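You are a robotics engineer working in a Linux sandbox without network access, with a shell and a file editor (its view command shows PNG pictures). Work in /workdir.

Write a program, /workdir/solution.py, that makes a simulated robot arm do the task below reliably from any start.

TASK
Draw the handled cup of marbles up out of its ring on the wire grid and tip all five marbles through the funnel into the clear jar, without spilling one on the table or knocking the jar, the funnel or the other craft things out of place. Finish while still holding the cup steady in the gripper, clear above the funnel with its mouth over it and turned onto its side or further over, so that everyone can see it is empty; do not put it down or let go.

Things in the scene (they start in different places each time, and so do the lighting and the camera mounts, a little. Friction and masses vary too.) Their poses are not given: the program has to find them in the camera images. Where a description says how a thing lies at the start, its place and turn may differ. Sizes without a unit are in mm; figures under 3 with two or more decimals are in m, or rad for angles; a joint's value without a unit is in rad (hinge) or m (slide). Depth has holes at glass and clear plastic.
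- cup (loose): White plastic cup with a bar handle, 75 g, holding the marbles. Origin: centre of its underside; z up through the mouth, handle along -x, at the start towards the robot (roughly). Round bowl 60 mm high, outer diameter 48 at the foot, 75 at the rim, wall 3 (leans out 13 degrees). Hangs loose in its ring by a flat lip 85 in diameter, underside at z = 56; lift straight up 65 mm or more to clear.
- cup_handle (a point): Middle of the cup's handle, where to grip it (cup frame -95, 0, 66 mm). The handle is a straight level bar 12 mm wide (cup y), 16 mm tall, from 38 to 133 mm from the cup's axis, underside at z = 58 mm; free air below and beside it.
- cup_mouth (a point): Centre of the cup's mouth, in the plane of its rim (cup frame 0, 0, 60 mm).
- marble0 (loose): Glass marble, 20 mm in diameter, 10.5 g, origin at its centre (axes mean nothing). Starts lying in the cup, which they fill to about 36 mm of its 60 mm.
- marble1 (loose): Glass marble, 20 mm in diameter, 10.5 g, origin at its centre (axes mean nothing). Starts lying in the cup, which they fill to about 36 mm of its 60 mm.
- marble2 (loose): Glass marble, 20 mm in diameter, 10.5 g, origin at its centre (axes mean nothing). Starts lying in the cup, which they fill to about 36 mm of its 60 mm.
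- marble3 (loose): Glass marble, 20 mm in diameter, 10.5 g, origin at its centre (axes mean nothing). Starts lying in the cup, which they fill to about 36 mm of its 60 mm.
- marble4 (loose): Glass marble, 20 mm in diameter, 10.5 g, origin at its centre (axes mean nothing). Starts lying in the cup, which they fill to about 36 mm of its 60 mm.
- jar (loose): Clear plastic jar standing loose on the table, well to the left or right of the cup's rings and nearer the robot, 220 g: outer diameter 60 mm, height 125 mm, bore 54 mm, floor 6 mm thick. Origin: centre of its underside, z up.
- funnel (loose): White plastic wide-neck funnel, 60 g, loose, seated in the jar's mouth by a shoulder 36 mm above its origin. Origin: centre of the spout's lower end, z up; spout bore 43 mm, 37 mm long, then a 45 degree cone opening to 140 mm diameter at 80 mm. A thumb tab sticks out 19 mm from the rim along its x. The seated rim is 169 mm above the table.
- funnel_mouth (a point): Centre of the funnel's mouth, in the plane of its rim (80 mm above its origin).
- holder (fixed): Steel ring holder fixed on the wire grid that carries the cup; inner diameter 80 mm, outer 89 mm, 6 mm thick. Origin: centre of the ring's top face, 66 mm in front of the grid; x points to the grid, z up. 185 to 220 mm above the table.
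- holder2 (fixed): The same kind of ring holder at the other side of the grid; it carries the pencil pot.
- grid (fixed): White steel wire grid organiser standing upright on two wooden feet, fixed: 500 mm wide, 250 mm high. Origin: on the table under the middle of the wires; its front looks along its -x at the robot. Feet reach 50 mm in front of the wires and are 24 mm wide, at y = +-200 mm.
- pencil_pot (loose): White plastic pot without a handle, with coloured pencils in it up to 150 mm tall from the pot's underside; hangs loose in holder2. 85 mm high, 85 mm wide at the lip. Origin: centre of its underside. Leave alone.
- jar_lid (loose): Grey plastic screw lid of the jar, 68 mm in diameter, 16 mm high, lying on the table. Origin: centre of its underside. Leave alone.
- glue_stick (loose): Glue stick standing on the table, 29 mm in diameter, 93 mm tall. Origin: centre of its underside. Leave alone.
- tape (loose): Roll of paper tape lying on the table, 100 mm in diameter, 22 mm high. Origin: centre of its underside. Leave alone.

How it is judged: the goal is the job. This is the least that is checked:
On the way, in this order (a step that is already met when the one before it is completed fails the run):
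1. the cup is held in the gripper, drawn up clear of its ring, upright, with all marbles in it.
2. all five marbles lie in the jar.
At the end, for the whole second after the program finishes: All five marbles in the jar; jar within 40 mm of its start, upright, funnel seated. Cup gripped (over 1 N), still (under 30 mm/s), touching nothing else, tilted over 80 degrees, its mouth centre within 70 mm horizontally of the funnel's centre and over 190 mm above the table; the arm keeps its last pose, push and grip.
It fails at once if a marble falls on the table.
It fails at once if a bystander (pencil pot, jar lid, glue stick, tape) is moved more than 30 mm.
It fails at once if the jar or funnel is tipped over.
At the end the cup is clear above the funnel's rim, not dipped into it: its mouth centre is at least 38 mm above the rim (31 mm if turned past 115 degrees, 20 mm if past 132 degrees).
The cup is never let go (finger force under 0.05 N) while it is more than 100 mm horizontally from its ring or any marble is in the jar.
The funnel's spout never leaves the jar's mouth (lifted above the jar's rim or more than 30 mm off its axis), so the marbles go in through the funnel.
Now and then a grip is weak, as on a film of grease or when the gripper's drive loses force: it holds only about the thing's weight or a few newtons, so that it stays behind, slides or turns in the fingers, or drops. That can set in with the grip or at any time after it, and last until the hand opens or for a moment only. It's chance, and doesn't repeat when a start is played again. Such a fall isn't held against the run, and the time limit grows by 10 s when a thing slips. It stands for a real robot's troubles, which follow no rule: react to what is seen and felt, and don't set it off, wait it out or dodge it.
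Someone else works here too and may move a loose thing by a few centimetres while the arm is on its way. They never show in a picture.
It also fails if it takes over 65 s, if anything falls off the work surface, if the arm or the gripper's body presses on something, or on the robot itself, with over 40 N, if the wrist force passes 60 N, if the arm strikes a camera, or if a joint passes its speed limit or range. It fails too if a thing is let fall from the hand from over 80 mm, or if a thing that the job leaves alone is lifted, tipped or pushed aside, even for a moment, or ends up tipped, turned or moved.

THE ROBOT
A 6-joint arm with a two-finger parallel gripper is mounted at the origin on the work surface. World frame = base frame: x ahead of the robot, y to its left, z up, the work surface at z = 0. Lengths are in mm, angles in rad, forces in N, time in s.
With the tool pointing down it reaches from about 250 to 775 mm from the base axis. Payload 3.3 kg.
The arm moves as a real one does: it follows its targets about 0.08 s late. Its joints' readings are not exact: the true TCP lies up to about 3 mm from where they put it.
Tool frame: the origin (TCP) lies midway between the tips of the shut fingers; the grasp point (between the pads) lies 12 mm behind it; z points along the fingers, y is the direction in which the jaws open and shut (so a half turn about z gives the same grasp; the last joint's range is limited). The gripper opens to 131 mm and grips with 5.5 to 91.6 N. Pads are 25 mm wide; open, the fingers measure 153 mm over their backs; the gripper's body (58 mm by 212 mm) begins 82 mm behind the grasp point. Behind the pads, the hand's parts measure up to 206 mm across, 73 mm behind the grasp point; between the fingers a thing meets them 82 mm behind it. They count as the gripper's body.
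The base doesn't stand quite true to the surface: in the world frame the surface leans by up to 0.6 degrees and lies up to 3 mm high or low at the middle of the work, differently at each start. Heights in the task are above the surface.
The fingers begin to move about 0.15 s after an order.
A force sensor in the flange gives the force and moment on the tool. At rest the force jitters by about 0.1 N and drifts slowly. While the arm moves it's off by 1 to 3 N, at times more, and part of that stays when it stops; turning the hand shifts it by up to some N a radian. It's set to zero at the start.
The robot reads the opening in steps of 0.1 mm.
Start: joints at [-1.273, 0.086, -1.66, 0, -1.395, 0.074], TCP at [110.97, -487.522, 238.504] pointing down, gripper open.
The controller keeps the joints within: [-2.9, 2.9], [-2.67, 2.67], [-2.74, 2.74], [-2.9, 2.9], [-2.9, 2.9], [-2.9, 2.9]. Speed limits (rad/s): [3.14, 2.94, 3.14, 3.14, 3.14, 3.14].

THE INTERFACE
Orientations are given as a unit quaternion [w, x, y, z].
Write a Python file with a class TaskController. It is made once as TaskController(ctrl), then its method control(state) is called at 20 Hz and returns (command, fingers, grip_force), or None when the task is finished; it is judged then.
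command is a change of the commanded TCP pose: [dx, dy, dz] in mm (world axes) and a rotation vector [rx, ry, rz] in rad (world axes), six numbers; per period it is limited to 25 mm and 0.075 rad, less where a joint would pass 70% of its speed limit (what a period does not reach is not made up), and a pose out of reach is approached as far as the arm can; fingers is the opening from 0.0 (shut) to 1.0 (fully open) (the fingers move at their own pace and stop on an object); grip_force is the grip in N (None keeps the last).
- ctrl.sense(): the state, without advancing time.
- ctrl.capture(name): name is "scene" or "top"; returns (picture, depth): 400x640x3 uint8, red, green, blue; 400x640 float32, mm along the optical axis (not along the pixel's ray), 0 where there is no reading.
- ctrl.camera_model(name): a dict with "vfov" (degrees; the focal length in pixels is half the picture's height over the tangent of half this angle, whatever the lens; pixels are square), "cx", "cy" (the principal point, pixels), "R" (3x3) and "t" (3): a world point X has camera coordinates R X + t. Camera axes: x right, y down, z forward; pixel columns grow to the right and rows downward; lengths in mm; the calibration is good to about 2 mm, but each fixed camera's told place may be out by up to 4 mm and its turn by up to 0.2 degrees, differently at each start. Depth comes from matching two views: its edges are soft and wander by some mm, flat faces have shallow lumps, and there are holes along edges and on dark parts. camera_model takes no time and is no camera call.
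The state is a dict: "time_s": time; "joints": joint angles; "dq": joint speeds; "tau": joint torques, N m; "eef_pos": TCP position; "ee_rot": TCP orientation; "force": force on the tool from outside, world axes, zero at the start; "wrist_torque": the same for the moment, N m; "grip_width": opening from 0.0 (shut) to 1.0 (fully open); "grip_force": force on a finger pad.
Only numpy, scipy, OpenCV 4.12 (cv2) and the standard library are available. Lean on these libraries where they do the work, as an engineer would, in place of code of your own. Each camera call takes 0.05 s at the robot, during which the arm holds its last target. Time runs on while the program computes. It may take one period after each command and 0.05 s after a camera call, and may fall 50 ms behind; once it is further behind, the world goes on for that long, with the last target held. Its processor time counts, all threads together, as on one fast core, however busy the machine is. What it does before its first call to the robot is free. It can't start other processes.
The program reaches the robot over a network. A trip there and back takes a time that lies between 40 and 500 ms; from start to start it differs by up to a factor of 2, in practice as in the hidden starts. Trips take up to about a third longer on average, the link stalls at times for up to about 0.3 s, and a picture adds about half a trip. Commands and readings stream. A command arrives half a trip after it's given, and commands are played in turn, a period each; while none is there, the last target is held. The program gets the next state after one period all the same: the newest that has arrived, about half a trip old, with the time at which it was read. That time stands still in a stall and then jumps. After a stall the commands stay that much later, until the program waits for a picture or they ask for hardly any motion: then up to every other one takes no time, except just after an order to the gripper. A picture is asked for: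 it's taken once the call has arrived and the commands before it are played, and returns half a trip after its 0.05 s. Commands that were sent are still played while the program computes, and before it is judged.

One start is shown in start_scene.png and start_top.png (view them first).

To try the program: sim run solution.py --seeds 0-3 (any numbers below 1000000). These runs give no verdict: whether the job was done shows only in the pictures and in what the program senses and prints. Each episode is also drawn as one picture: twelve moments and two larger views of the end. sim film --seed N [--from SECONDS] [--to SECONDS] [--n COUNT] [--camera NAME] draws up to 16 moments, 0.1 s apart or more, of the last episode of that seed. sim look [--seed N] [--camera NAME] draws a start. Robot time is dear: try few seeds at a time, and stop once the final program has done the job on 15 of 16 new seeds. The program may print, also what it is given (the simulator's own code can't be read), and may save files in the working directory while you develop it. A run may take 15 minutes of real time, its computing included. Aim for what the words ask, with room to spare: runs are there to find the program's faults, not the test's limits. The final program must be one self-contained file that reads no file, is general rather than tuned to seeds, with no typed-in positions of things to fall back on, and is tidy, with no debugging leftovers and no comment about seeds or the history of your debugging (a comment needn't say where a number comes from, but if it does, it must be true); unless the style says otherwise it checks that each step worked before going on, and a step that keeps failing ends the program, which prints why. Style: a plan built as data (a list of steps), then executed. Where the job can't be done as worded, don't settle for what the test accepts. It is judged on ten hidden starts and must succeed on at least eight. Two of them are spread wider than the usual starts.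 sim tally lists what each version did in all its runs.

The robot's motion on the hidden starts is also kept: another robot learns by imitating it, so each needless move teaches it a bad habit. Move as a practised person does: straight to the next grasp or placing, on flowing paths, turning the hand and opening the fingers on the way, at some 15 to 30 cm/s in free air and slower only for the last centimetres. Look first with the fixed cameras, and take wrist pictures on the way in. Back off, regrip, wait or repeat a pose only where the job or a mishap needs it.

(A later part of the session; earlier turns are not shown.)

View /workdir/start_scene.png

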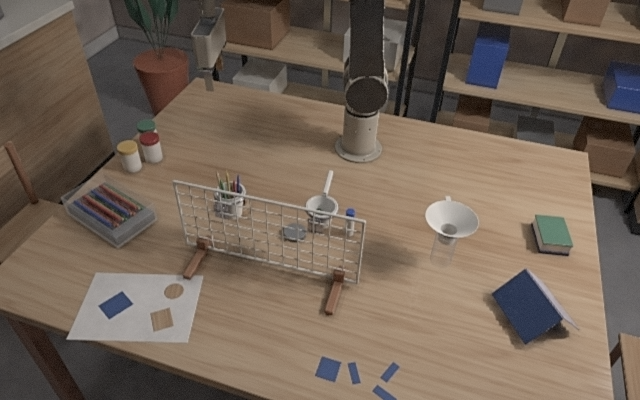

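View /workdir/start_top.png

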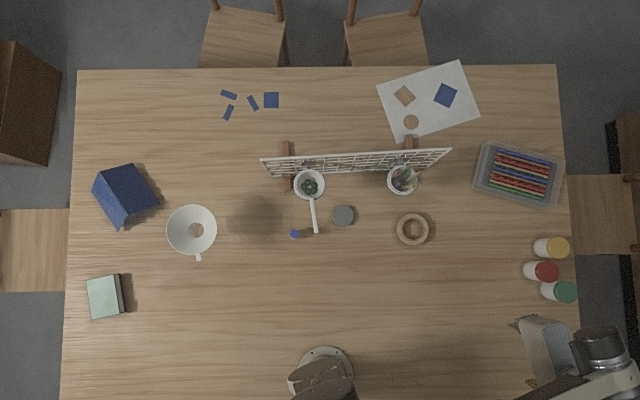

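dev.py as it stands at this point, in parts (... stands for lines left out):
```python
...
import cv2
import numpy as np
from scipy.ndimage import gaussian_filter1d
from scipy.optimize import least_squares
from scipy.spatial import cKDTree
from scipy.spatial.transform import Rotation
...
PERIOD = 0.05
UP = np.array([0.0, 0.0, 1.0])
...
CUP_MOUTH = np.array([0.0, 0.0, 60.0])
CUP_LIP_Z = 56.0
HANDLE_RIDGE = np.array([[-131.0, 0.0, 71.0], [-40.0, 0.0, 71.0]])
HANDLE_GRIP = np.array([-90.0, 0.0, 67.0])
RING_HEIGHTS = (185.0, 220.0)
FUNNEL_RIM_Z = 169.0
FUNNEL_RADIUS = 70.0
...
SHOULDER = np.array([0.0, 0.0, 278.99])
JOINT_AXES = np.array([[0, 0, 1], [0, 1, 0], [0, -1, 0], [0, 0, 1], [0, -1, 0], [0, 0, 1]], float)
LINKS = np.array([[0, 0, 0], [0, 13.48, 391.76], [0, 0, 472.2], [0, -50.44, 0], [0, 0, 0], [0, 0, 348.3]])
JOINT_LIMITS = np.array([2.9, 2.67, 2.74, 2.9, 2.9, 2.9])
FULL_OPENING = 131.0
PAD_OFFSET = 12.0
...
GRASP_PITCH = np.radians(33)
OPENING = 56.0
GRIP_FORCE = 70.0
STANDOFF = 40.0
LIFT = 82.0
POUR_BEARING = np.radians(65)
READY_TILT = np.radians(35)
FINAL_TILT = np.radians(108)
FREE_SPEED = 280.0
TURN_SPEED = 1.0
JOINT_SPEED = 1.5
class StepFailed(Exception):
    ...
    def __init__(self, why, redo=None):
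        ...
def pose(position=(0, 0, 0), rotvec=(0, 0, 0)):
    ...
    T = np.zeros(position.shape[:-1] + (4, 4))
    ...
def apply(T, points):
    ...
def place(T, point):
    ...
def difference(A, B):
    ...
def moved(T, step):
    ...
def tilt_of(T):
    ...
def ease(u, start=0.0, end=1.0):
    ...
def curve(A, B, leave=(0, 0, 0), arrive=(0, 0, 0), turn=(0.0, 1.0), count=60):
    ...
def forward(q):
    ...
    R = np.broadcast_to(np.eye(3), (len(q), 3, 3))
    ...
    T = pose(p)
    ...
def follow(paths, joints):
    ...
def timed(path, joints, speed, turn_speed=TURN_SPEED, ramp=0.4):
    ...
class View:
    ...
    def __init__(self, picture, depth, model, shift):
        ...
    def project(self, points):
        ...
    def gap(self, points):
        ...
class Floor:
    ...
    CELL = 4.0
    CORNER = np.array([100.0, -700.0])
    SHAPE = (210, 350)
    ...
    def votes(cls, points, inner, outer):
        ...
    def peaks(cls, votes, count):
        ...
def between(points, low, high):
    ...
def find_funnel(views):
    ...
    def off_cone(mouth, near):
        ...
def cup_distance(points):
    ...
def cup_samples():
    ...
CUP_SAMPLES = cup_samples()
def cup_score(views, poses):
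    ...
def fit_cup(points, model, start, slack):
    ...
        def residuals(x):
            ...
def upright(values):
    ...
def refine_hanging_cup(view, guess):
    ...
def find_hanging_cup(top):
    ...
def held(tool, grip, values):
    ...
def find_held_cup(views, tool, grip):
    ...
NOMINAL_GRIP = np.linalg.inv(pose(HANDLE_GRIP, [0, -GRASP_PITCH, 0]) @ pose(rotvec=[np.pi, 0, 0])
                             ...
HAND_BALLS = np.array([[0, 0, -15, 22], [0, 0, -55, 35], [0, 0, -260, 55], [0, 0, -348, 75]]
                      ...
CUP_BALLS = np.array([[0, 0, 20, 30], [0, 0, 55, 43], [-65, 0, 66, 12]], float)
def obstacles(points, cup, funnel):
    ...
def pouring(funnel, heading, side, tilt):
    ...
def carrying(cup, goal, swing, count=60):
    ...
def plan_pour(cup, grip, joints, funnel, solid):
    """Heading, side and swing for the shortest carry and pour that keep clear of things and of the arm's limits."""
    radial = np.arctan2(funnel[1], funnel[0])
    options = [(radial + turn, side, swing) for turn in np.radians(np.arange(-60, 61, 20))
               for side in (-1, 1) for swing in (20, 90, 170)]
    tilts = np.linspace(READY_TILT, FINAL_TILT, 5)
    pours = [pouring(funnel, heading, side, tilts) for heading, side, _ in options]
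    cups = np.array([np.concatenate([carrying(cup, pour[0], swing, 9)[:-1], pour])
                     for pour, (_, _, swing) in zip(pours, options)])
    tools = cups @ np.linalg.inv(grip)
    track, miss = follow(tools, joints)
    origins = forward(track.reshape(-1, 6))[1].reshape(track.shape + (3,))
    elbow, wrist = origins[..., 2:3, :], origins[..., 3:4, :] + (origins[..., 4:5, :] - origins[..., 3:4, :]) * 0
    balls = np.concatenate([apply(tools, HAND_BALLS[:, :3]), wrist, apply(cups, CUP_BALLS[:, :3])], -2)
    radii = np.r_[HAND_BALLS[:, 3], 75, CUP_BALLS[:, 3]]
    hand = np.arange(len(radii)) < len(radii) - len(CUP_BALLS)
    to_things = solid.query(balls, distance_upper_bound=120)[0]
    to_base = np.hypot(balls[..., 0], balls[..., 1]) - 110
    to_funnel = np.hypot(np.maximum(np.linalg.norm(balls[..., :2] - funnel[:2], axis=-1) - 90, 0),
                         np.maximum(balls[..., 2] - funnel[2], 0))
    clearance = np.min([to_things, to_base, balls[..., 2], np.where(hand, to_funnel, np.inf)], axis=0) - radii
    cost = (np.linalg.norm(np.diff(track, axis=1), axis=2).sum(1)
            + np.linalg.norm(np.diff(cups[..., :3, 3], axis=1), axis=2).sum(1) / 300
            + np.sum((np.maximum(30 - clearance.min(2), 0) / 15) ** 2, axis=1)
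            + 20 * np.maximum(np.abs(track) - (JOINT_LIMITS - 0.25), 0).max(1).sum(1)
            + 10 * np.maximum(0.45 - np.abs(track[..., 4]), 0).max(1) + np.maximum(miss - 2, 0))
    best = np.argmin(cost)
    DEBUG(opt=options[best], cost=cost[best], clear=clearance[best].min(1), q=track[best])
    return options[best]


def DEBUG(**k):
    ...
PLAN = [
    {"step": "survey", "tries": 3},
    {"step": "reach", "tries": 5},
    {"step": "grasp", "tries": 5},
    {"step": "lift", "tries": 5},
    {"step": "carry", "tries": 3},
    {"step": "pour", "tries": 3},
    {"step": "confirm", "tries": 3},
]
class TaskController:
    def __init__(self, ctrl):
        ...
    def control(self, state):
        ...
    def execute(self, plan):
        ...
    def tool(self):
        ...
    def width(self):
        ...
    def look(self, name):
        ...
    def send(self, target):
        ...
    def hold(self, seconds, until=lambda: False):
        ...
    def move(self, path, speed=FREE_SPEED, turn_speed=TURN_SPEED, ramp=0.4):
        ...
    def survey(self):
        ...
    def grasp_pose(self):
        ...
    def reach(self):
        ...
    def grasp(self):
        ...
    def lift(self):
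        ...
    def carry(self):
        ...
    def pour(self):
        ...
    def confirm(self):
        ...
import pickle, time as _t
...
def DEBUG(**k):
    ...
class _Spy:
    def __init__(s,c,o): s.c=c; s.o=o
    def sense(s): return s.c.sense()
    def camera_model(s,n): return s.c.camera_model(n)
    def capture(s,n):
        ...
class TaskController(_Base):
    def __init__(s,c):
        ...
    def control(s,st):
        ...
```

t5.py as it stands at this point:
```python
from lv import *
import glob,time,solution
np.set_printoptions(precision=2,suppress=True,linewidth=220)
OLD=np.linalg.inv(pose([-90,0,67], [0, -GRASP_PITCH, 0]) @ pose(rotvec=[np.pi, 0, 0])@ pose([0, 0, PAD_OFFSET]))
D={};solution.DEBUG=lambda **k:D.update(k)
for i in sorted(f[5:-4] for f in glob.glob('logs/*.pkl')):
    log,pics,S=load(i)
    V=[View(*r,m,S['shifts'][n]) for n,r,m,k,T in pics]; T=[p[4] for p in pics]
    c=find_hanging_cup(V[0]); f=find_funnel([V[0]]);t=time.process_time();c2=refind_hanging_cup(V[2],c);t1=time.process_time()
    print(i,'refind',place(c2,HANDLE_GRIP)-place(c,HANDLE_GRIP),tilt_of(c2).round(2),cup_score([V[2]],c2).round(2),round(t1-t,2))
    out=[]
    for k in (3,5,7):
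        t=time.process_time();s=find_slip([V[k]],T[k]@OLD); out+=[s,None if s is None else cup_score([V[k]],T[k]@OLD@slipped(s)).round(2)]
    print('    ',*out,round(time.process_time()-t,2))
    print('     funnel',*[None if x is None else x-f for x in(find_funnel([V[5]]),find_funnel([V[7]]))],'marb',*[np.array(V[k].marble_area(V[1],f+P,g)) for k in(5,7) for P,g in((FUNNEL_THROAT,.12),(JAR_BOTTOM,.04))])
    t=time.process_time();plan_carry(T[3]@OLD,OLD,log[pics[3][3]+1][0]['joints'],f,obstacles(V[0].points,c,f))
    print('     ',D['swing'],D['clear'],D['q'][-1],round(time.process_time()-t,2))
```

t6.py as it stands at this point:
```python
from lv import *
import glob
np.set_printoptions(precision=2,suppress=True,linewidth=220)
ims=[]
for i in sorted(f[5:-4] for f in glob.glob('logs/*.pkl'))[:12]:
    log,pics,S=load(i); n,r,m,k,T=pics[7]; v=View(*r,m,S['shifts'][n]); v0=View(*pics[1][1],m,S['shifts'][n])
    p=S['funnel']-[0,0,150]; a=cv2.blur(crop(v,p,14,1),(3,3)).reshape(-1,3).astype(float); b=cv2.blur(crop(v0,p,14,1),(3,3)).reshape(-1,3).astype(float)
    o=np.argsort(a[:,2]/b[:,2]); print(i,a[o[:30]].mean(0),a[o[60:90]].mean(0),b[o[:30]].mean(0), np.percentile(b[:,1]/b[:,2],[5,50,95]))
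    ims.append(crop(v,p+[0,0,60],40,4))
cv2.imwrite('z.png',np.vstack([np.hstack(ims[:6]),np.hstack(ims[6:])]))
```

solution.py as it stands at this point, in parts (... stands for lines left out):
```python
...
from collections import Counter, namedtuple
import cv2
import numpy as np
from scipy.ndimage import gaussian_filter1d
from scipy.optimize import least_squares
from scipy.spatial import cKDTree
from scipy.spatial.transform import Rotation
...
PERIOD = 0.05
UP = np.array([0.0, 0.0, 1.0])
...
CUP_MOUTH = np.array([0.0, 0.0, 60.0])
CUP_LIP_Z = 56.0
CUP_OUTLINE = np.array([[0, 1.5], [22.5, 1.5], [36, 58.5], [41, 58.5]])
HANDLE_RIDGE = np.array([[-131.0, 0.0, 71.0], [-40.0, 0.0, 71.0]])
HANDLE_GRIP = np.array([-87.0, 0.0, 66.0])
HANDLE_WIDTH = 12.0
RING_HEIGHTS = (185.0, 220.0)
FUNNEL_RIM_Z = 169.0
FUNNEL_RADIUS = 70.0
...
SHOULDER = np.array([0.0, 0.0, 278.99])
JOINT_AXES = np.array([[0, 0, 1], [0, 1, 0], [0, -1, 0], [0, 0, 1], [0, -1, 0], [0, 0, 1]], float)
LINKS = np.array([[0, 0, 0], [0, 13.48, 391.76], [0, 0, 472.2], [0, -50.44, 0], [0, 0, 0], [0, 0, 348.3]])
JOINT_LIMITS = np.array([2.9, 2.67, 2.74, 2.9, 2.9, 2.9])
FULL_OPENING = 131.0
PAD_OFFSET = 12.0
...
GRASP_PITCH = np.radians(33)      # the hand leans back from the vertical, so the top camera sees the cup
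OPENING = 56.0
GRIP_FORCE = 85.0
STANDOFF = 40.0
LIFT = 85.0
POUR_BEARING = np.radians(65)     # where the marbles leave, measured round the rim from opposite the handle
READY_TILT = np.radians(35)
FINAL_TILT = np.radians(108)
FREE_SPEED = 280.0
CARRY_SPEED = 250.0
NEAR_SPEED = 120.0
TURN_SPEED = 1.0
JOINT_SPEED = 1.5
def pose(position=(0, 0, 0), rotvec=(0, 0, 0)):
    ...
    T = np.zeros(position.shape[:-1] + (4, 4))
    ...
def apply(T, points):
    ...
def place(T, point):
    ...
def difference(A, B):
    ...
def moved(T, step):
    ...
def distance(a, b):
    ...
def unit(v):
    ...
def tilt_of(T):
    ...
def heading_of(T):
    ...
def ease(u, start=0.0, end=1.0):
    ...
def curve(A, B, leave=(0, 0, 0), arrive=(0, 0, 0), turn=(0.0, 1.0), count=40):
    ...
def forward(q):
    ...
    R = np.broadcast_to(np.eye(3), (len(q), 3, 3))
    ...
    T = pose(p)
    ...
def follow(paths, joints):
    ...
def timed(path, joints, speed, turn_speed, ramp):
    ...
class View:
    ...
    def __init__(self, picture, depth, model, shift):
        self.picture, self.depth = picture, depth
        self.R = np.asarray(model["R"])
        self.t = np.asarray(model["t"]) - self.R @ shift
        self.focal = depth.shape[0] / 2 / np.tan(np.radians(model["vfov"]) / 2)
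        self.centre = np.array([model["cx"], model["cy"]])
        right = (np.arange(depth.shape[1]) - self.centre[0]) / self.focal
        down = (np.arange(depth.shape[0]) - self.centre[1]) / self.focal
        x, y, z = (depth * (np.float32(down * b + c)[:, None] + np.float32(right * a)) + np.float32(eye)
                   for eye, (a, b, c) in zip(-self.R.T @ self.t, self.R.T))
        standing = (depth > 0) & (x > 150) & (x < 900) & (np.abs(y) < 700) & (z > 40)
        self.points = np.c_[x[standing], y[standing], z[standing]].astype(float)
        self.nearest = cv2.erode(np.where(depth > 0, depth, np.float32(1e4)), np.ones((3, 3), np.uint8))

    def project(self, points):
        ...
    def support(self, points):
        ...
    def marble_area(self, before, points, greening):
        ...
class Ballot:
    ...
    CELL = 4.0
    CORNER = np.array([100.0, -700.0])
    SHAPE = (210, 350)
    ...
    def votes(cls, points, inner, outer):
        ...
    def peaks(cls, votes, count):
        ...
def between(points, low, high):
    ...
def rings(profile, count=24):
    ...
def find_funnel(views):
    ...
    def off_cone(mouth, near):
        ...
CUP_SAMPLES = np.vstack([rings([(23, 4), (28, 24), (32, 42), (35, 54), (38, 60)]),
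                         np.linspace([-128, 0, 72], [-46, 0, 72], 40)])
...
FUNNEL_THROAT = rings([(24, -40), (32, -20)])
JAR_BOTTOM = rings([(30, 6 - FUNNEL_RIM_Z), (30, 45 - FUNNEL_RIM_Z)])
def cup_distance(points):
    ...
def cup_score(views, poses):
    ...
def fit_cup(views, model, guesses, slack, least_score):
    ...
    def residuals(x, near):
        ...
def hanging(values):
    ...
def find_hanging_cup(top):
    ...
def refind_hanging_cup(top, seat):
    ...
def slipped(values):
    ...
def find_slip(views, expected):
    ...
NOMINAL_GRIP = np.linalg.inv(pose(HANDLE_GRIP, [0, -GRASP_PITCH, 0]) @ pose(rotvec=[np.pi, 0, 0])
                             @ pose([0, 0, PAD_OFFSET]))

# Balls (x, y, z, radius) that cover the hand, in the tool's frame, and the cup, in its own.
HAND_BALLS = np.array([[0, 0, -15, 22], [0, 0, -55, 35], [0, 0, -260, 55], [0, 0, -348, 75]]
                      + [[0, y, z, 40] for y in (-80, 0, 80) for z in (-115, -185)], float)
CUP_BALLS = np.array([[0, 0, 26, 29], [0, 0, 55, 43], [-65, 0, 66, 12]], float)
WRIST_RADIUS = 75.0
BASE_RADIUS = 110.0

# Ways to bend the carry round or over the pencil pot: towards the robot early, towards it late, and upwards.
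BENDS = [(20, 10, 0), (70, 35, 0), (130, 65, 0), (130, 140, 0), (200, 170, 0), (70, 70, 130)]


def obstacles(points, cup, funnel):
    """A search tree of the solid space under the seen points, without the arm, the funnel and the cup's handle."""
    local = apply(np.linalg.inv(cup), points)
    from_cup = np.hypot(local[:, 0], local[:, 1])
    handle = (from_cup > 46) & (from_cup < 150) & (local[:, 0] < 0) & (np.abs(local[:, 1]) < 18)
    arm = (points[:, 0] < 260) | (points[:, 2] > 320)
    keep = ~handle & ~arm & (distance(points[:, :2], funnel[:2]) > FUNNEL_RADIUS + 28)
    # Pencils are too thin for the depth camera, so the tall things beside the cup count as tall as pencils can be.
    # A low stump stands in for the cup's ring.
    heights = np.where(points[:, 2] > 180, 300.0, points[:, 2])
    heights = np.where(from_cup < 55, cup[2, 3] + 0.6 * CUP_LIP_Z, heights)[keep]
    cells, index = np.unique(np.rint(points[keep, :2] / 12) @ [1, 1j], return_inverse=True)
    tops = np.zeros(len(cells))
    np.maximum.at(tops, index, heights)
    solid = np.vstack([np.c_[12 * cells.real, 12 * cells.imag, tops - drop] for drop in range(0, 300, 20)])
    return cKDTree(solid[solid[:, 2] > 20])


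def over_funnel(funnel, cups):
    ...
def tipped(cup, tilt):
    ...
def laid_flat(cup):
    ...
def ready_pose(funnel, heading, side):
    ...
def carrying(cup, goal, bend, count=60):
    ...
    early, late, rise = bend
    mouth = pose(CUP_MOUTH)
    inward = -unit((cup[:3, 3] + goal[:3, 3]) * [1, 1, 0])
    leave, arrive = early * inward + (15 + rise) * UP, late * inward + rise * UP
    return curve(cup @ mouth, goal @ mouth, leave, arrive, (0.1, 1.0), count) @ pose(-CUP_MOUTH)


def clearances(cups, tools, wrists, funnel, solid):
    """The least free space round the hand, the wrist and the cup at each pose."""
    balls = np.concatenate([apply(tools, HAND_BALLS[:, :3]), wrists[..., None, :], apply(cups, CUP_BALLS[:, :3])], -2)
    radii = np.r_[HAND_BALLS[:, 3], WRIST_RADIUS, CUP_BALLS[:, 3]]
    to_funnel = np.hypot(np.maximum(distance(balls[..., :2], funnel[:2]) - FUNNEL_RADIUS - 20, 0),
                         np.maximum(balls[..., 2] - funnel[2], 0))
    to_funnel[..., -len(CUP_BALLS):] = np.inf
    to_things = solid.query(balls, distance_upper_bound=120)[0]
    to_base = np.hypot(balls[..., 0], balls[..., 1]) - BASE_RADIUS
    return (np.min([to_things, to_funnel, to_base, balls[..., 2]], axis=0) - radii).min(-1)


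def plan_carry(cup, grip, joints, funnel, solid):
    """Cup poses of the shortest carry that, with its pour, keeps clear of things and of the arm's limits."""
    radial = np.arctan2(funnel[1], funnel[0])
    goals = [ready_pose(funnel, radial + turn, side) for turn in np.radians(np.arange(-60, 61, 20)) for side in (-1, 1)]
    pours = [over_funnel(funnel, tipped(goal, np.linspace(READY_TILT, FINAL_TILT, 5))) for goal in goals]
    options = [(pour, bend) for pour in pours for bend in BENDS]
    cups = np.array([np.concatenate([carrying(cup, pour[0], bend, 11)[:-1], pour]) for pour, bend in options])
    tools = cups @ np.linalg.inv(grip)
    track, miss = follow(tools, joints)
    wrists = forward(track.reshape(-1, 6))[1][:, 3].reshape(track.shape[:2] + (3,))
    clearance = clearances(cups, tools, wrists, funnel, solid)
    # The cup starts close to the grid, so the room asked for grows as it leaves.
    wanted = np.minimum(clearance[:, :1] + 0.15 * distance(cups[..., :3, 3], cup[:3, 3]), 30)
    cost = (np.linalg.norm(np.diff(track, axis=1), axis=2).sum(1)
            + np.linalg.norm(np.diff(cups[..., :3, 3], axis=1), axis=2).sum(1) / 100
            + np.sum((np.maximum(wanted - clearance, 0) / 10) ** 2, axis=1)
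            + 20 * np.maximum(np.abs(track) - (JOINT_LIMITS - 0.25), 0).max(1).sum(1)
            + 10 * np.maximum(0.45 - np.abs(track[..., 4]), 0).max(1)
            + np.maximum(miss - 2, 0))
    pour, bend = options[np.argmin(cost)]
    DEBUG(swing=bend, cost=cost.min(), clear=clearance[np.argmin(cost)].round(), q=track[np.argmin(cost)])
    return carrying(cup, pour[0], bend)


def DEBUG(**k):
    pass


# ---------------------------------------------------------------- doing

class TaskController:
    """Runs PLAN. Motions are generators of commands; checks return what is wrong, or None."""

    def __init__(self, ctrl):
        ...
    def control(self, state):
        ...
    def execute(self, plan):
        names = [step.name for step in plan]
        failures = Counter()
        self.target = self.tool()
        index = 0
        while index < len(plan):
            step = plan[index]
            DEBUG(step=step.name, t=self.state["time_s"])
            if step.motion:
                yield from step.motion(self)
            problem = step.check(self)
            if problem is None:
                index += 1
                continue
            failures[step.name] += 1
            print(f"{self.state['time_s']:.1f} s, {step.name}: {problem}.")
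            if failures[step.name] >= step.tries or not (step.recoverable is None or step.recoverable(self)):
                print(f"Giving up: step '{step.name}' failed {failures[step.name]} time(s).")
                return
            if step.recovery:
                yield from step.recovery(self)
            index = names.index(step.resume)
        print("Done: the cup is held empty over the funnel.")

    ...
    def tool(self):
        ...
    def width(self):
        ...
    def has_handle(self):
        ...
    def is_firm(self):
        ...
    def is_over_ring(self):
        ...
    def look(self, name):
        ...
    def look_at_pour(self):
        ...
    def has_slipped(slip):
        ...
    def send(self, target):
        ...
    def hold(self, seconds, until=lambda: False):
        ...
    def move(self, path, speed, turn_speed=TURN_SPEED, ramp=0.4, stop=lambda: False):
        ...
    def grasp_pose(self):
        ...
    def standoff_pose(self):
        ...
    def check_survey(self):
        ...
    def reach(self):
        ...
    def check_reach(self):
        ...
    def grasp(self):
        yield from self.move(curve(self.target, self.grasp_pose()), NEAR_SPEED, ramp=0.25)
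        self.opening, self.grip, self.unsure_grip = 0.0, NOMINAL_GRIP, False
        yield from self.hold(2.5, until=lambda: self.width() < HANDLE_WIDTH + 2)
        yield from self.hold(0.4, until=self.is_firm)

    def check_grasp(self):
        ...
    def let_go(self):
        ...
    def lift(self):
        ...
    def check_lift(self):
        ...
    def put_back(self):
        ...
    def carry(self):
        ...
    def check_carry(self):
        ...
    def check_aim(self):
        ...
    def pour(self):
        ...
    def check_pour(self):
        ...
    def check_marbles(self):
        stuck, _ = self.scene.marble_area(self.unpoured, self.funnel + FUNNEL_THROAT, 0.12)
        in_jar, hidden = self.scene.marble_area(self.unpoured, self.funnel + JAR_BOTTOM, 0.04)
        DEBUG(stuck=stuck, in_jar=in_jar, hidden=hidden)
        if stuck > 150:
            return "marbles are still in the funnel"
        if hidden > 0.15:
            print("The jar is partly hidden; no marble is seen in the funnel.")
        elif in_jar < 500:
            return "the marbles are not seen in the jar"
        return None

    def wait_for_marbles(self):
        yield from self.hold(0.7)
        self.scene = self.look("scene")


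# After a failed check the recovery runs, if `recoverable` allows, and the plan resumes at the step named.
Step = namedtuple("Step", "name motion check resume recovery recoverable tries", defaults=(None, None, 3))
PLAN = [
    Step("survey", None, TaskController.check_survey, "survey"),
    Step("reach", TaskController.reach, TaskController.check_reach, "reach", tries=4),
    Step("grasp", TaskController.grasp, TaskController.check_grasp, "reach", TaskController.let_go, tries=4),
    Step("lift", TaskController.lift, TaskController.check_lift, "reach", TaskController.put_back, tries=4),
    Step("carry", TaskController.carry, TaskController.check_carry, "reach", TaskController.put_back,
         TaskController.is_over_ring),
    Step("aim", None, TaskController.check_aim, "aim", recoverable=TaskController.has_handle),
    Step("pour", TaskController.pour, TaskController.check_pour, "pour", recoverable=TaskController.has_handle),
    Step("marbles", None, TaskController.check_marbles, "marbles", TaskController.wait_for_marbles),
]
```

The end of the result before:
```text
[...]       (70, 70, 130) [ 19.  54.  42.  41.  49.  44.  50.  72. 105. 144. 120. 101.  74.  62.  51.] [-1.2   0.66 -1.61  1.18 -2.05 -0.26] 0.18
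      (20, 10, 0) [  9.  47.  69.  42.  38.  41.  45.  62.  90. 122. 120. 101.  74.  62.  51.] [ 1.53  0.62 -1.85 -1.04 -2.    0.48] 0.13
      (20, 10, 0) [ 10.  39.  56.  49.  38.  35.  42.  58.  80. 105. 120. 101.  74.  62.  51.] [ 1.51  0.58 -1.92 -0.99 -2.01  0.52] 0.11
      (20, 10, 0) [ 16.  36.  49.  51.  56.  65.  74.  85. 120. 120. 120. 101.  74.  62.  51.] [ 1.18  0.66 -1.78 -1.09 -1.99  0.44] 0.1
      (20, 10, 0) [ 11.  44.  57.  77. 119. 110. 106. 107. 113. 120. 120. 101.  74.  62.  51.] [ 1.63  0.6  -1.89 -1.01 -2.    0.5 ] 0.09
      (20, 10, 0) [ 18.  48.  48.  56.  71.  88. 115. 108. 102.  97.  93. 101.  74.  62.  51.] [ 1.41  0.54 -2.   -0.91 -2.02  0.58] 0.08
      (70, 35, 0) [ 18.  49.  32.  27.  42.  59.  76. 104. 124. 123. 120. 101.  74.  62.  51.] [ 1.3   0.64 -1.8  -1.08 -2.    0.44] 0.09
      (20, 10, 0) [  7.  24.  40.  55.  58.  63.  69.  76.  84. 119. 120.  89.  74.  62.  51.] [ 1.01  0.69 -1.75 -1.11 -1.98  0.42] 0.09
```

```bash
cd /workdir; python3 - <<'E'
s=open('solution.py').read()
s=s.replace('''            + np.sum((np.maximum(wanted''','''            + np.array([bend[2] for _, bend in options]) / 80
            + np.sum((np.maximum(wanted''')
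s=s.replace("until=lambda: self.width() < HANDLE_WIDTH + 2)","until=lambda: self.is_firm() or self.width() < HANDLE_WIDTH + 2)")
open('solution.py','w').write(s)
E
cp solution.py sol_dbg.py
(cat sol_dbg.py tail.py; cat <<'E'

def _sv(s):
    r=_Base.check_survey(s); s.funnel=s.funnel+[25,-30,0]
    s.seat=s.cup=s.cup@pose(rotvec=[0,0,.3]); return r
def _lf(s):
    r=_Base.check_lift(s); print('funnel after lift',s.funnel); s.funnel=s.funnel+[-30,25,0]; return r
def _cp(s):
    r=_Base.check_pour(s)
    if not s.unsure_grip: s.unsure_grip=True; return 'forced retry'
    return r
PLAN[0]=PLAN[0]._replace(check=_sv);PLAN[3]=PLAN[3]._replace(check=_lf);PLAN[6]=PLAN[6]._replace(check=_cp)
E
) > dev_E.py; sim run dev_E.py --seeds 16
```

```text
seed 16: ran (20.86 s, 0.93 s of it while the program computed)
  peaks (forces smoothed over 0.04 s; joint_speed as a share of its limit): {'wrist_N': 2.38, 'joint_speed': 0.37}
  printed:
    LOG 220219530
    step=survey t=0.0
    cup=[ 559.93 -176.45  164.33] heading=0.09 funnel=[423.39 371.03 171.86] shift=[-5.27 -7.26  2.19]
    step=reach t=1.03
    change=25.96 tilt=0.0 score=0.6
    4.2 s, reach: the handle has moved.
    step=reach t=4.18
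    change=1.64 tilt=0.0 score=0.61
    step=grasp t=5.51
    step=lift t=6.83
    slip=[ 0.41 -2.01  3.56  0.01] score=0.49
    funnel after lift [422.81 372.28 170.74]
    step=carry t=8.51
    swing=[130  65   0] cost=11.09 clear=[  9.  47.  29.  34.  50.  91. 133. 175. 172. 135. 118. 100.  65.  55.  48.]
    step=aim t=11.52
    funnel=[ 29.84 -22.77   1.04] slip=[-1.63  2.3  -1.54  0.02] views=2
    step=pour t=12.55
    funnel=[ 2.32 -0.31  1.46] slip=[ 1.86 -2.48 -6.92 -0.  ] views=1
    tilt=108.0 mouth=[-18.75  -6.95  61.  ]
    16.6 s, pour: forced retry.
    step=pour t=16.64
    funnel=[ 2.54 -2.06  0.03] slip=[ 1.45  1.68 -0.81  0.03] views=1
    tilt=95.0 mouth=[-18.22  -8.24  56.46]
    step=marbles t=19.28
    stuck=0.0 in_jar=1430.98 hidden=0.0
    Done: the cup is held empty over the funnel.
seed 16 drawn, picture: /workdir/pics/film_30_16.png
1 run
```

View /workdir/pics/film_30_16.png

```bash
cd /workdir; python3 - <<'E'
import re
s=open('sol_dbg.py').read()
s=s.replace('def DEBUG(**k):\n    pass\n\n\n','')
s=''.join(l for l in s.splitlines(True) if 'DEBUG(' not in l)
s=s.replace('''        print("Done: the cup is held empty over the funnel.")''','''        print(f"Done: the cup is held over the funnel, tilted {np.degrees(tilt_of(self.target @ self.grip)):.0f} degrees.")''')
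open('solution.py','w').write(s)
E
grep -n -i -e debug -e seed solution.py; awk 'length>125' solution.py; sim run solution.py --seeds 100-107 | tee out1.txt
```

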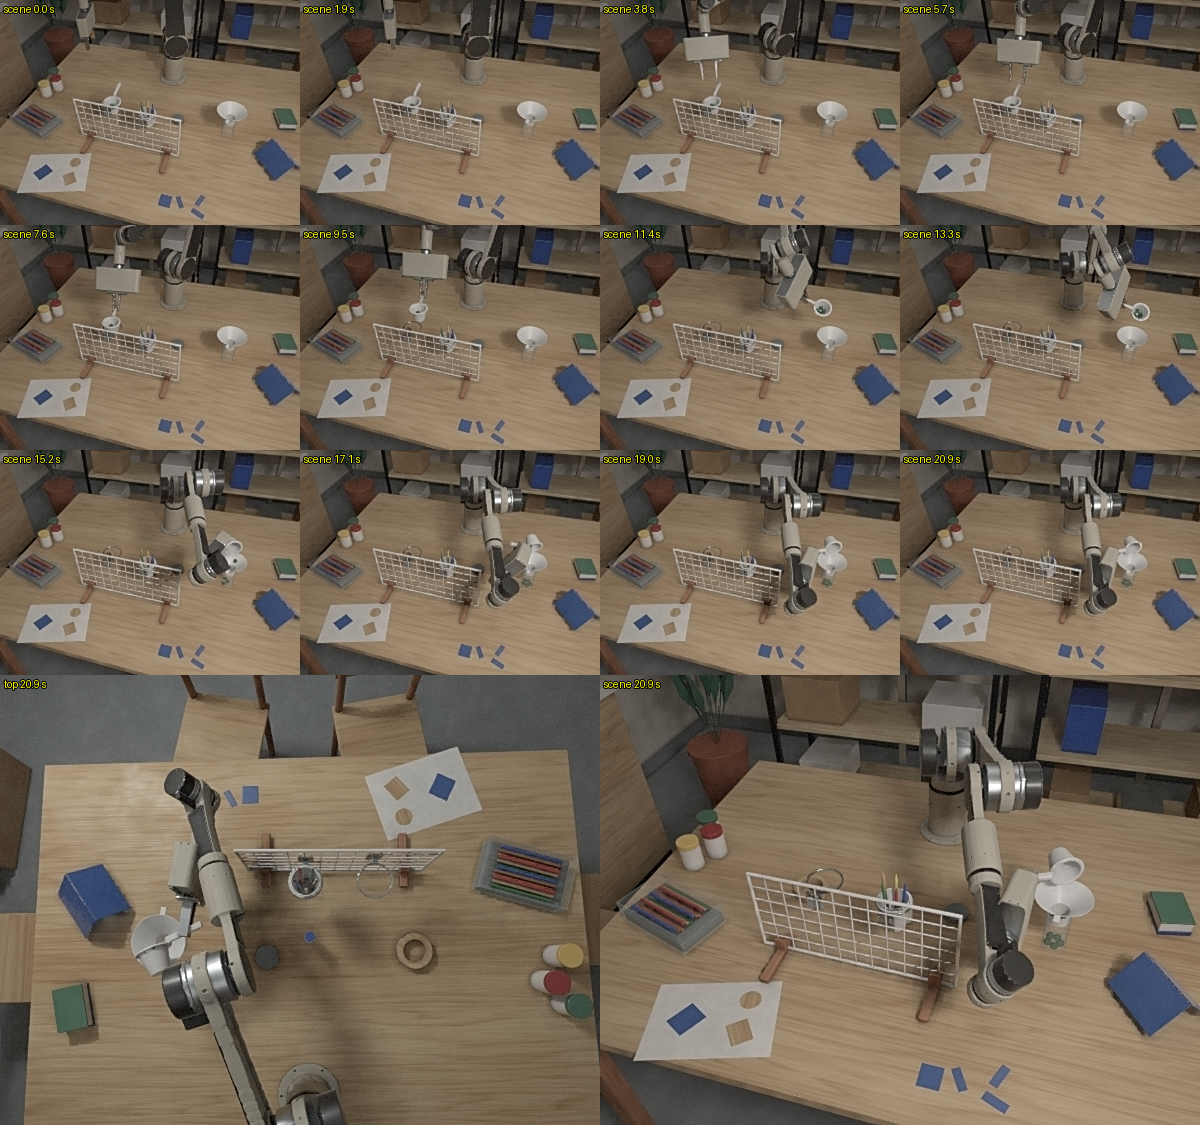

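```text
seed 100: ran (15.36 s, 0.43 s of it while the program computed)
  peaks (forces smoothed over 0.04 s; joint_speed as a share of its limit): {'wrist_N': 2.24, 'joint_speed': 0.22}
  printed:
    The jar is partly hidden; no marble is seen in the funnel.
    Done: the cup is held over the funnel, tilted 108 degrees.
seed 101: ran (15.95 s, 0.51 s of it while the program computed)
  peaks (forces smoothed over 0.04 s; joint_speed as a share of its limit): {'wrist_N': 4.42, 'joint_speed': 0.46}
  printed:
    Done: the cup is held over the funnel, tilted 108 degrees.
seed 102: ran (14.43 s, 0.36 s of it while the program computed)
  peaks (forces smoothed over 0.04 s; joint_speed as a share of its limit): {'wrist_N': 3.19, 'joint_speed': 0.28}
  printed:
    The jar is partly hidden; no marble is seen in the funnel.
    Done: the cup is held over the funnel, tilted 108 degrees.
seed 103: ran (17.69 s, 0.41 s of it while the program computed)
  peaks (forces smoothed over 0.04 s; joint_speed as a share of its limit): {'wrist_N': 9.52, 'joint_speed': 0.4}
  printed:
    The jar is partly hidden; no marble is seen in the funnel.
    Done: the cup is held over the funnel, tilted 108 degrees.
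seed 104: ran (15.18 s, 0.34 s of it while the program computed)
  peaks (forces smoothed over 0.04 s; joint_speed as a share of its limit): {'wrist_N': 2.75, 'joint_speed': 0.37}
  printed:
    Done: the cup is held over the funnel, tilted 108 degrees.
seed 105: ran (14.63 s, 0.47 s of it while the program computed)
  peaks (forces smoothed over 0.04 s; joint_speed as a share of its limit): {'wrist_N': 7.14, 'joint_speed': 0.32}
  printed:
    Done: the cup is held over the funnel, tilted 108 degrees.
seed 106: ran (16.24 s, 0.53 s of it while the program computed)
  peaks (forces smoothed over 0.04 s; joint_speed as a share of its limit): {'wrist_N': 3.37, 'joint_speed': 0.31}
  printed:
    The jar is partly hidden; no marble is seen in the funnel.
    Done: the cup is held over the funnel, tilted 108 degrees.
seed 107: ran (15.84 s, 0.53 s of it while the program computed)
  peaks (forces smoothed over 0.04 s; joint_speed as a share of its limit): {'wrist_N': 3.44, 'joint_speed': 0.36}
  printed:
    Done: the cup is held over the funnel, tilted 108 degrees.
seed 100 drawn, picture: /workdir/pics/film_38_100.png
seed 101 drawn, picture: /workdir/pics/film_38_101.png
seed 102 drawn, picture: /workdir/pics/film_38_102.png
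seed 103 drawn, picture: /workdir/pics/film_38_103.png
seed 104 drawn, picture: /workdir/pics/film_38_104.png
seed 105 drawn, picture: /workdir/pics/film_38_105.png
seed 106 drawn, picture: /workdir/pics/film_38_106.png
seed 107 drawn, picture: /workdir/pics/film_38_107.png
8 run
```

```bash
cd /workdir; cat > ends.py <<'E'
import cv2,sys,numpy as np
ims=[]
for f in sys.argv[1:]:
    im=cv2.imread(f)[675:]; im=np.hstack([im[100:420,20:600],im[60:380,640:1200]]); cv2.putText(im,f[-7:-4],(5,20),0,.7,(0,255,255),2); ims.append(im)
while len(ims)%2: ims.append(ims[0]*0)
cv2.imwrite('z.png',np.vstack([np.hstack(ims[i:i+2]) for i in range(0,len(ims),2)]))
E
python3 ends.py pics/film_38_10*.png
```

View /workdir/z.png

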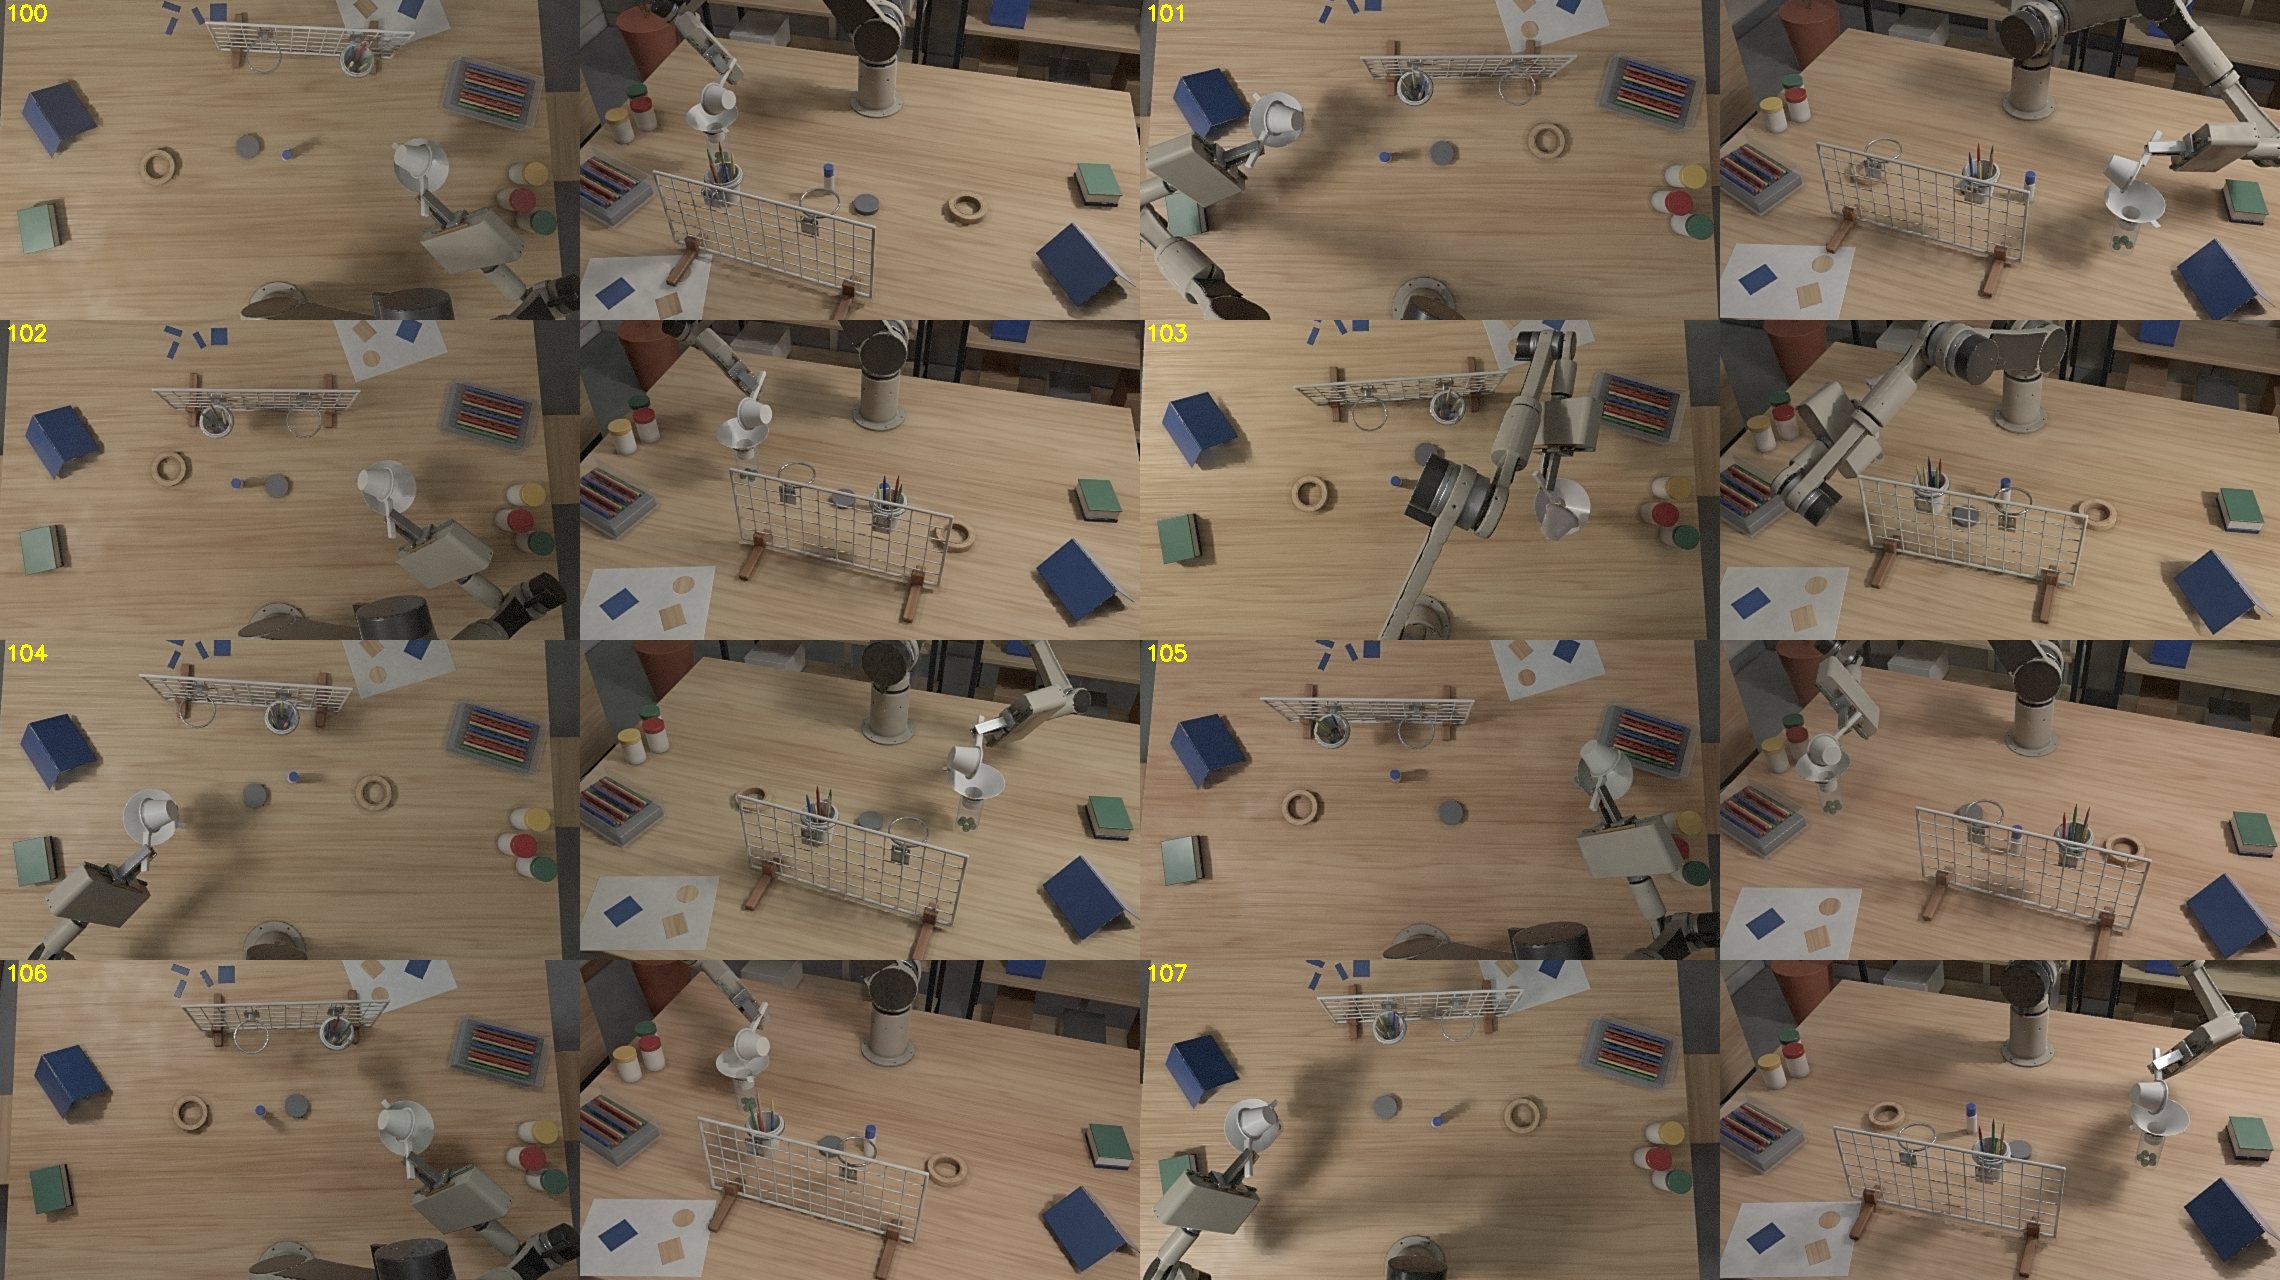

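```bash
cd /workdir; python3 - <<'E'
s=open('sol_dbg.py').read()
def rep(a,b):
    global s
    assert a in s,a
    s=s.replace(a,b)
rep("WRIST_RADIUS = 75.0\nBASE_RADIUS = 110.0\n","FOREARM_SHARES = np.array([0.4, 0.6, 0.8, 1.0])\nFOREARM_RADIUS = 70.0\nBASE_RADIUS, BASE_HEIGHT = 130.0, 370.0\n")
rep("arm = (points[:, 0] < 260) | (points[:, 2] > 320)","arm = ((points[:, 0] < 260) & (points[:, 2] > 150)) | (points[:, 2] > 320)")
rep("(np.abs(y) < 700)","(np.abs(y) < 780)")
a=s.index("def clearances");b=s.index("def plan_carry")
s=s[:a]+'''def to_column(points, centre, radius, height):
    return np.hypot(np.maximum(distance(points[..., :2], centre) - radius, 0), np.maximum(points[..., 2] - height, 0))


def clearances(cups, tools, elbows, wrists, funnel, solid):
    """The least free space round the forearm, the hand and the cup at each pose."""
    forearms = elbows[..., None, :] + FOREARM_SHARES[:, None] * (wrists - elbows)[..., None, :]
    balls = np.concatenate([forearms, apply(tools, HAND_BALLS[:, :3]), apply(cups, CUP_BALLS[:, :3])], -2)
    radii = np.r_[np.full(len(FOREARM_SHARES), FOREARM_RADIUS), HAND_BALLS[:, 3], CUP_BALLS[:, 3]]
    to_funnel = to_column(balls, funnel[:2], FUNNEL_RADIUS + 20, funnel[2])
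    to_funnel[..., -len(CUP_BALLS):] = np.inf
    to_base = to_column(balls, np.zeros(2), BASE_RADIUS, BASE_HEIGHT)
    to_things = solid.query(balls, distance_upper_bound=110)[0]
    return (np.min([to_things, to_funnel, to_base, balls[..., 2]], axis=0) - radii).min(-1)


'''+s[b:]
a=s.index("    wrists = forward(");b=s.index("    pour, bend = options")
s=s[:a]+'''    origins = forward(track.reshape(-1, 6))[1].reshape(track.shape + (3,))
    elbows, wrists = origins[:, :, 2], origins[:, :, 3]
    clearance = clearances(cups, tools, elbows, wrists, funnel, solid)
    # The cup starts close to the grid, so the room asked for grows as it leaves.
    wanted = np.minimum(clearance[:, :1] + 0.15 * distance(cups[..., :3, 3], cup[:3, 3]), 30)
    travel = (distance(track[:, 1:], track[:, :-1]).sum(1) + distance(cups[:, 1:, :3, 3], cups[:, :-1, :3, 3]).sum(1) / 100
              + np.array([bend[2] for _, bend in options]) / 80)
    crowding = np.sum((np.maximum(wanted - clearance, 0) / 10) ** 2, axis=1)
    near_limits = 20 * np.maximum(np.abs(track) - (JOINT_LIMITS - 0.25), 0).max(1).sum(1) + np.maximum(miss - 2, 0)
    near_singular = (10 * np.maximum(0.45 - np.abs(track[..., 4]), 0).max(1)
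                     + np.maximum(160 - np.hypot(wrists[..., 0], wrists[..., 1]), 0).max(1) / 20)
    # A wrist beyond the funnel would stretch the arm over the grid and hide the jar from the scene camera.
    overreach = np.maximum(wrists[:, -1, 0] - funnel[0] - 30, 0) / 20
    cost = travel + crowding + near_limits + near_singular + overreach
'''+s[b:]
a=s.index("        if hidden > 0.15:");b=s.index("    def wait_for_marbles")
s=s[:a]+'''        if in_jar < 500:
            if hidden < 0.15:
                return "the marbles are not seen in the jar"
            print("The jar is hidden from the camera, so the marbles in it could not be confirmed.")
        return None

'''+s[b:]
open('sol_dbg.py','w').write(s); open('solution.py','w').write(s)
t=open('t7.py').read().replace("*f[:2]])","*f[:2],forward(q[None])[1][0,3,0]-f[0],np.hypot(*forward(A)[1][:,3,:2].T).min()])").replace("r[:,:7]","r[:,[0,1,2,3,4,5,6,-2,-1]]")
open('t7.py','w').write(t)
E
OMP_NUM_THREADS=1 python3 t7.py; OMP_NUM_THREADS=1 python3 - <<'E'
t=open('t5.py').read().replace("glob.glob('logs/*.pkl')):","glob.glob('logs/*.pkl'))[:12]:").replace("print(i,","(i,").replace("print('    ',*out","('    ',*out").replace("print('     funnel'","('     funnel'")
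exec(t)
log,pics,S=load(220219530)
V=View(*pics[0][1],pics[0][2],np.zeros(3));c=find_hanging_cup(V);f=find_funnel([V]);k=pics[4]
plan_carry(k[4]@NOMINAL_GRIP,NOMINAL_GRIP,log[k[3]+1][0]['joints'],f,obstacles(V.points,c,f));print(D)
E
```

```text
[[   0.      0.29    0.58    0.7    21.      4.15    1.3  -384.95  114.09]
 [   0.      0.34    0.59    0.74   24.98    4.49    1.4  -379.88  153.76]
 [   0.      0.38    0.64    0.87   31.9     5.24    1.55 -361.54  176.45]
 [   0.      0.48    0.72    1.17   48.      7.54    2.08 -303.82  227.28]
 [   0.      0.62    0.94    1.57   48.     10.5     2.65 -225.48  314.6 ]
 [   0.      0.75    1.07    1.61   48.     11.85    2.95    7.58  387.11]
 [   0.01    0.8     1.15    1.69   48.     15.54    3.1    38.42  413.91]]
[[   0.      0.5     0.58    0.79   38.      6.15    1.7   662.22  112.57    0.13  584.13  430.56 -320.71  248.35]
 [   0.      0.61    0.58    1.12   48.      6.97    1.8   661.8  -190.94   -0.28  339.35 -337.   -304.35  303.9 ]
 [   0.      0.49    0.58    0.9    34.      5.37    1.6   630.48  209.86    0.39  576.65  457.68 -379.86  232.8 ]
 [   0.      0.51    0.59    1.21   24.     10.73    2.7   662.08  148.69    0.19  581.13 -374.29 -262.06  243.86]]
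[[   0.      0.48    1.12    1.61   21.     12.36    2.95  592.07  210.38   -0.55  513.72 -341.74 -262.01  208.05]
 [   0.      0.38    1.04    1.66   23.     13.15    3.    558.04 -136.43    0.47  350.72  436.62 -369.62  147.65]
 [   0.      0.34    0.66    1.44   24.      9.75    2.4   529.14 -192.35   -0.25  377.51  321.61 -342.95  170.16]
 [   0.      0.51    0.59    1.21   24.     10.73    2.7   662.08  148.69    0.19  581.13 -374.29 -262.06  243.86]
 [   0.      0.36    0.76    1.61   25.     11.46    2.75  563.32  180.21   -0.01  514.84 -345.98 -161.69  164.55]]
[[   0.      0.54    0.95    1.69   45.     15.54    3.1   545.44 -168.08    0.27  284.13  381.03 -375.28  114.09]
 [   0.      0.38    1.04    1.66   23.     13.15    3.    558.04 -136.43    0.47  350.72  436.62 -369.62  147.65]
 [   0.      0.41    1.02    1.64   38.     10.82    2.8   600.71  228.09   -0.44  437.89 -228.99 -226.58  158.36]
 [   0.      0.43    0.96    1.62   40.      9.38    2.35  603.2    49.91   -0.6   322.47 -275.72 -285.46  172.07]]
      (130, 65, 0) [ 18.  48.  62. 129. 123.  62.  53.  48.  45.  50.  59.  57.  55.  54.  51.] [ 1.21  0.65 -1.8  -1.08 -1.99  0.44] 0.12
      (20, 10, 0) [14. 19. 24. 33. 37. 37. 36. 34. 34. 38. 46. 46. 45. 45. 45.] [-1.06  0.79 -1.37  1.29 -2.03 -0.11] 0.1
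      (130, 65, 0) [ 13.  51.  74.  62.  54.  47.  50.  65. 147. 128. 120. 101.  74.  62.  51.] [ 1.21  0.58 -1.92 -1.45 -1.71  0.41] 0.09
      (20, 10, 0) [  7.  25.  44.  53.  58.  64. 150. 139. 130. 123. 120. 101.  74.  62.  51.] [-1.17  0.85 -1.27  1.33 -2.02 -0.06] 0.1
      (130, 65, 0) [ 19.  51.  41.  39.  42.  53.  79. 153. 136. 125. 120. 101.  74.  62.  51.] [-1.2   0.66 -1.61  1.18 -2.05 -0.26] 0.13
      (20, 10, 0) [  9.  47.  73.  42.  38.  47.  80. 131. 133. 122. 120. 101.  74.  62.  51.] [ 1.53  0.62 -1.85 -1.04 -2.    0.48] 0.17
      (20, 10, 0) [ 10.  39.  56.  49.  42.  50.  80. 135. 129. 123. 120. 101.  74.  62.  51.] [ 1.51  0.58 -1.92 -0.99 -2.01  0.52] 0.13
      (20, 10, 0) [ 16.  36.  49.  51.  56.  65.  74. 118. 120. 120. 120. 101.  74.  62.  51.] [ 1.18  0.66 -1.78 -1.09 -1.99  0.44] 0.18
      (20, 10, 0) [ 11.  44.  57.  77. 146. 135. 128. 123. 121. 120. 120. 101.  74.  62.  51.] [ 1.63  0.6  -1.89 -1.01 -2.    0.5 ] 0.12
      (20, 10, 0) [ 18.  48.  48.  56.  71. 120. 120. 121. 121. 121. 120. 101.  74.  62.  51.] [ 1.41  0.54 -2.   -0.91 -2.02  0.58] 0.12
      (70, 35, 0) [ 18.  49.  32.  27.  42.  59. 141. 141. 130. 123. 120. 101.  74.  62.  51.] [ 1.3   0.64 -1.8  -1.08 -2.    0.44] 0.12
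      (20, 10, 0) [  7.  24.  40.  55.  58.  63.  69.  76. 117. 119. 120. 101.  74.  62.  51.] [ 1.01  0.69 -1.75 -1.11 -1.98  0.42] 0.13
{'swing': (130, 65, 0), 'cost': np.float64(11.18015584076807), 'clear': array([  9.,  46.,  23.,  23.,  43., 103., 117., 133., 144., 129., 118., 100.,  73.,  59.,  48.]), 'q': array([[-0.51, -0.3 , -1.95,  0.37, -1.03, -0.73],
       [-0.44, -0.49, -2.08,  0.33, -1.06, -0.63],
       [-0.31, -0.66, -2.18,  0.24, -1.09, -0.49],
       [-0.08, -0.8 , -2.26,  0.08, -1.12, -0.29],
       [ 0.24, -0.88, -2.32, -0.14, -1.16, -0.05],
       [ 0.56, -0.87, -2.34, -0.33, -1.22,  0.18],
       [ 0.81, -0.78, -2.32, -0.47, -1.27,  0.32],
       [ 0.97, -0.65, -2.27, -0.55, -1.3 ,  0.38],
       [ 1.07, -0.49, -2.19, -0.59, -1.31,  0.41],
       [ 1.14, -0.34, -2.1 , -0.62, -1.31,  0.42],
       [ 1.18, -0.19, -1.99, -0.63, -1.31,  0.46],
       [ 1.29,  0.03, -1.93, -0.78, -1.48,  0.52],
       [ 1.36,  0.29, -1.87, -0.89, -1.64,  0.54],
       [ 1.4 ,  0.5 , -1.79, -1.  , -1.82,  0.49],
       [ 1.4 ,  0.69, -1.75, -1.11, -1.98,  0.42]])}
```

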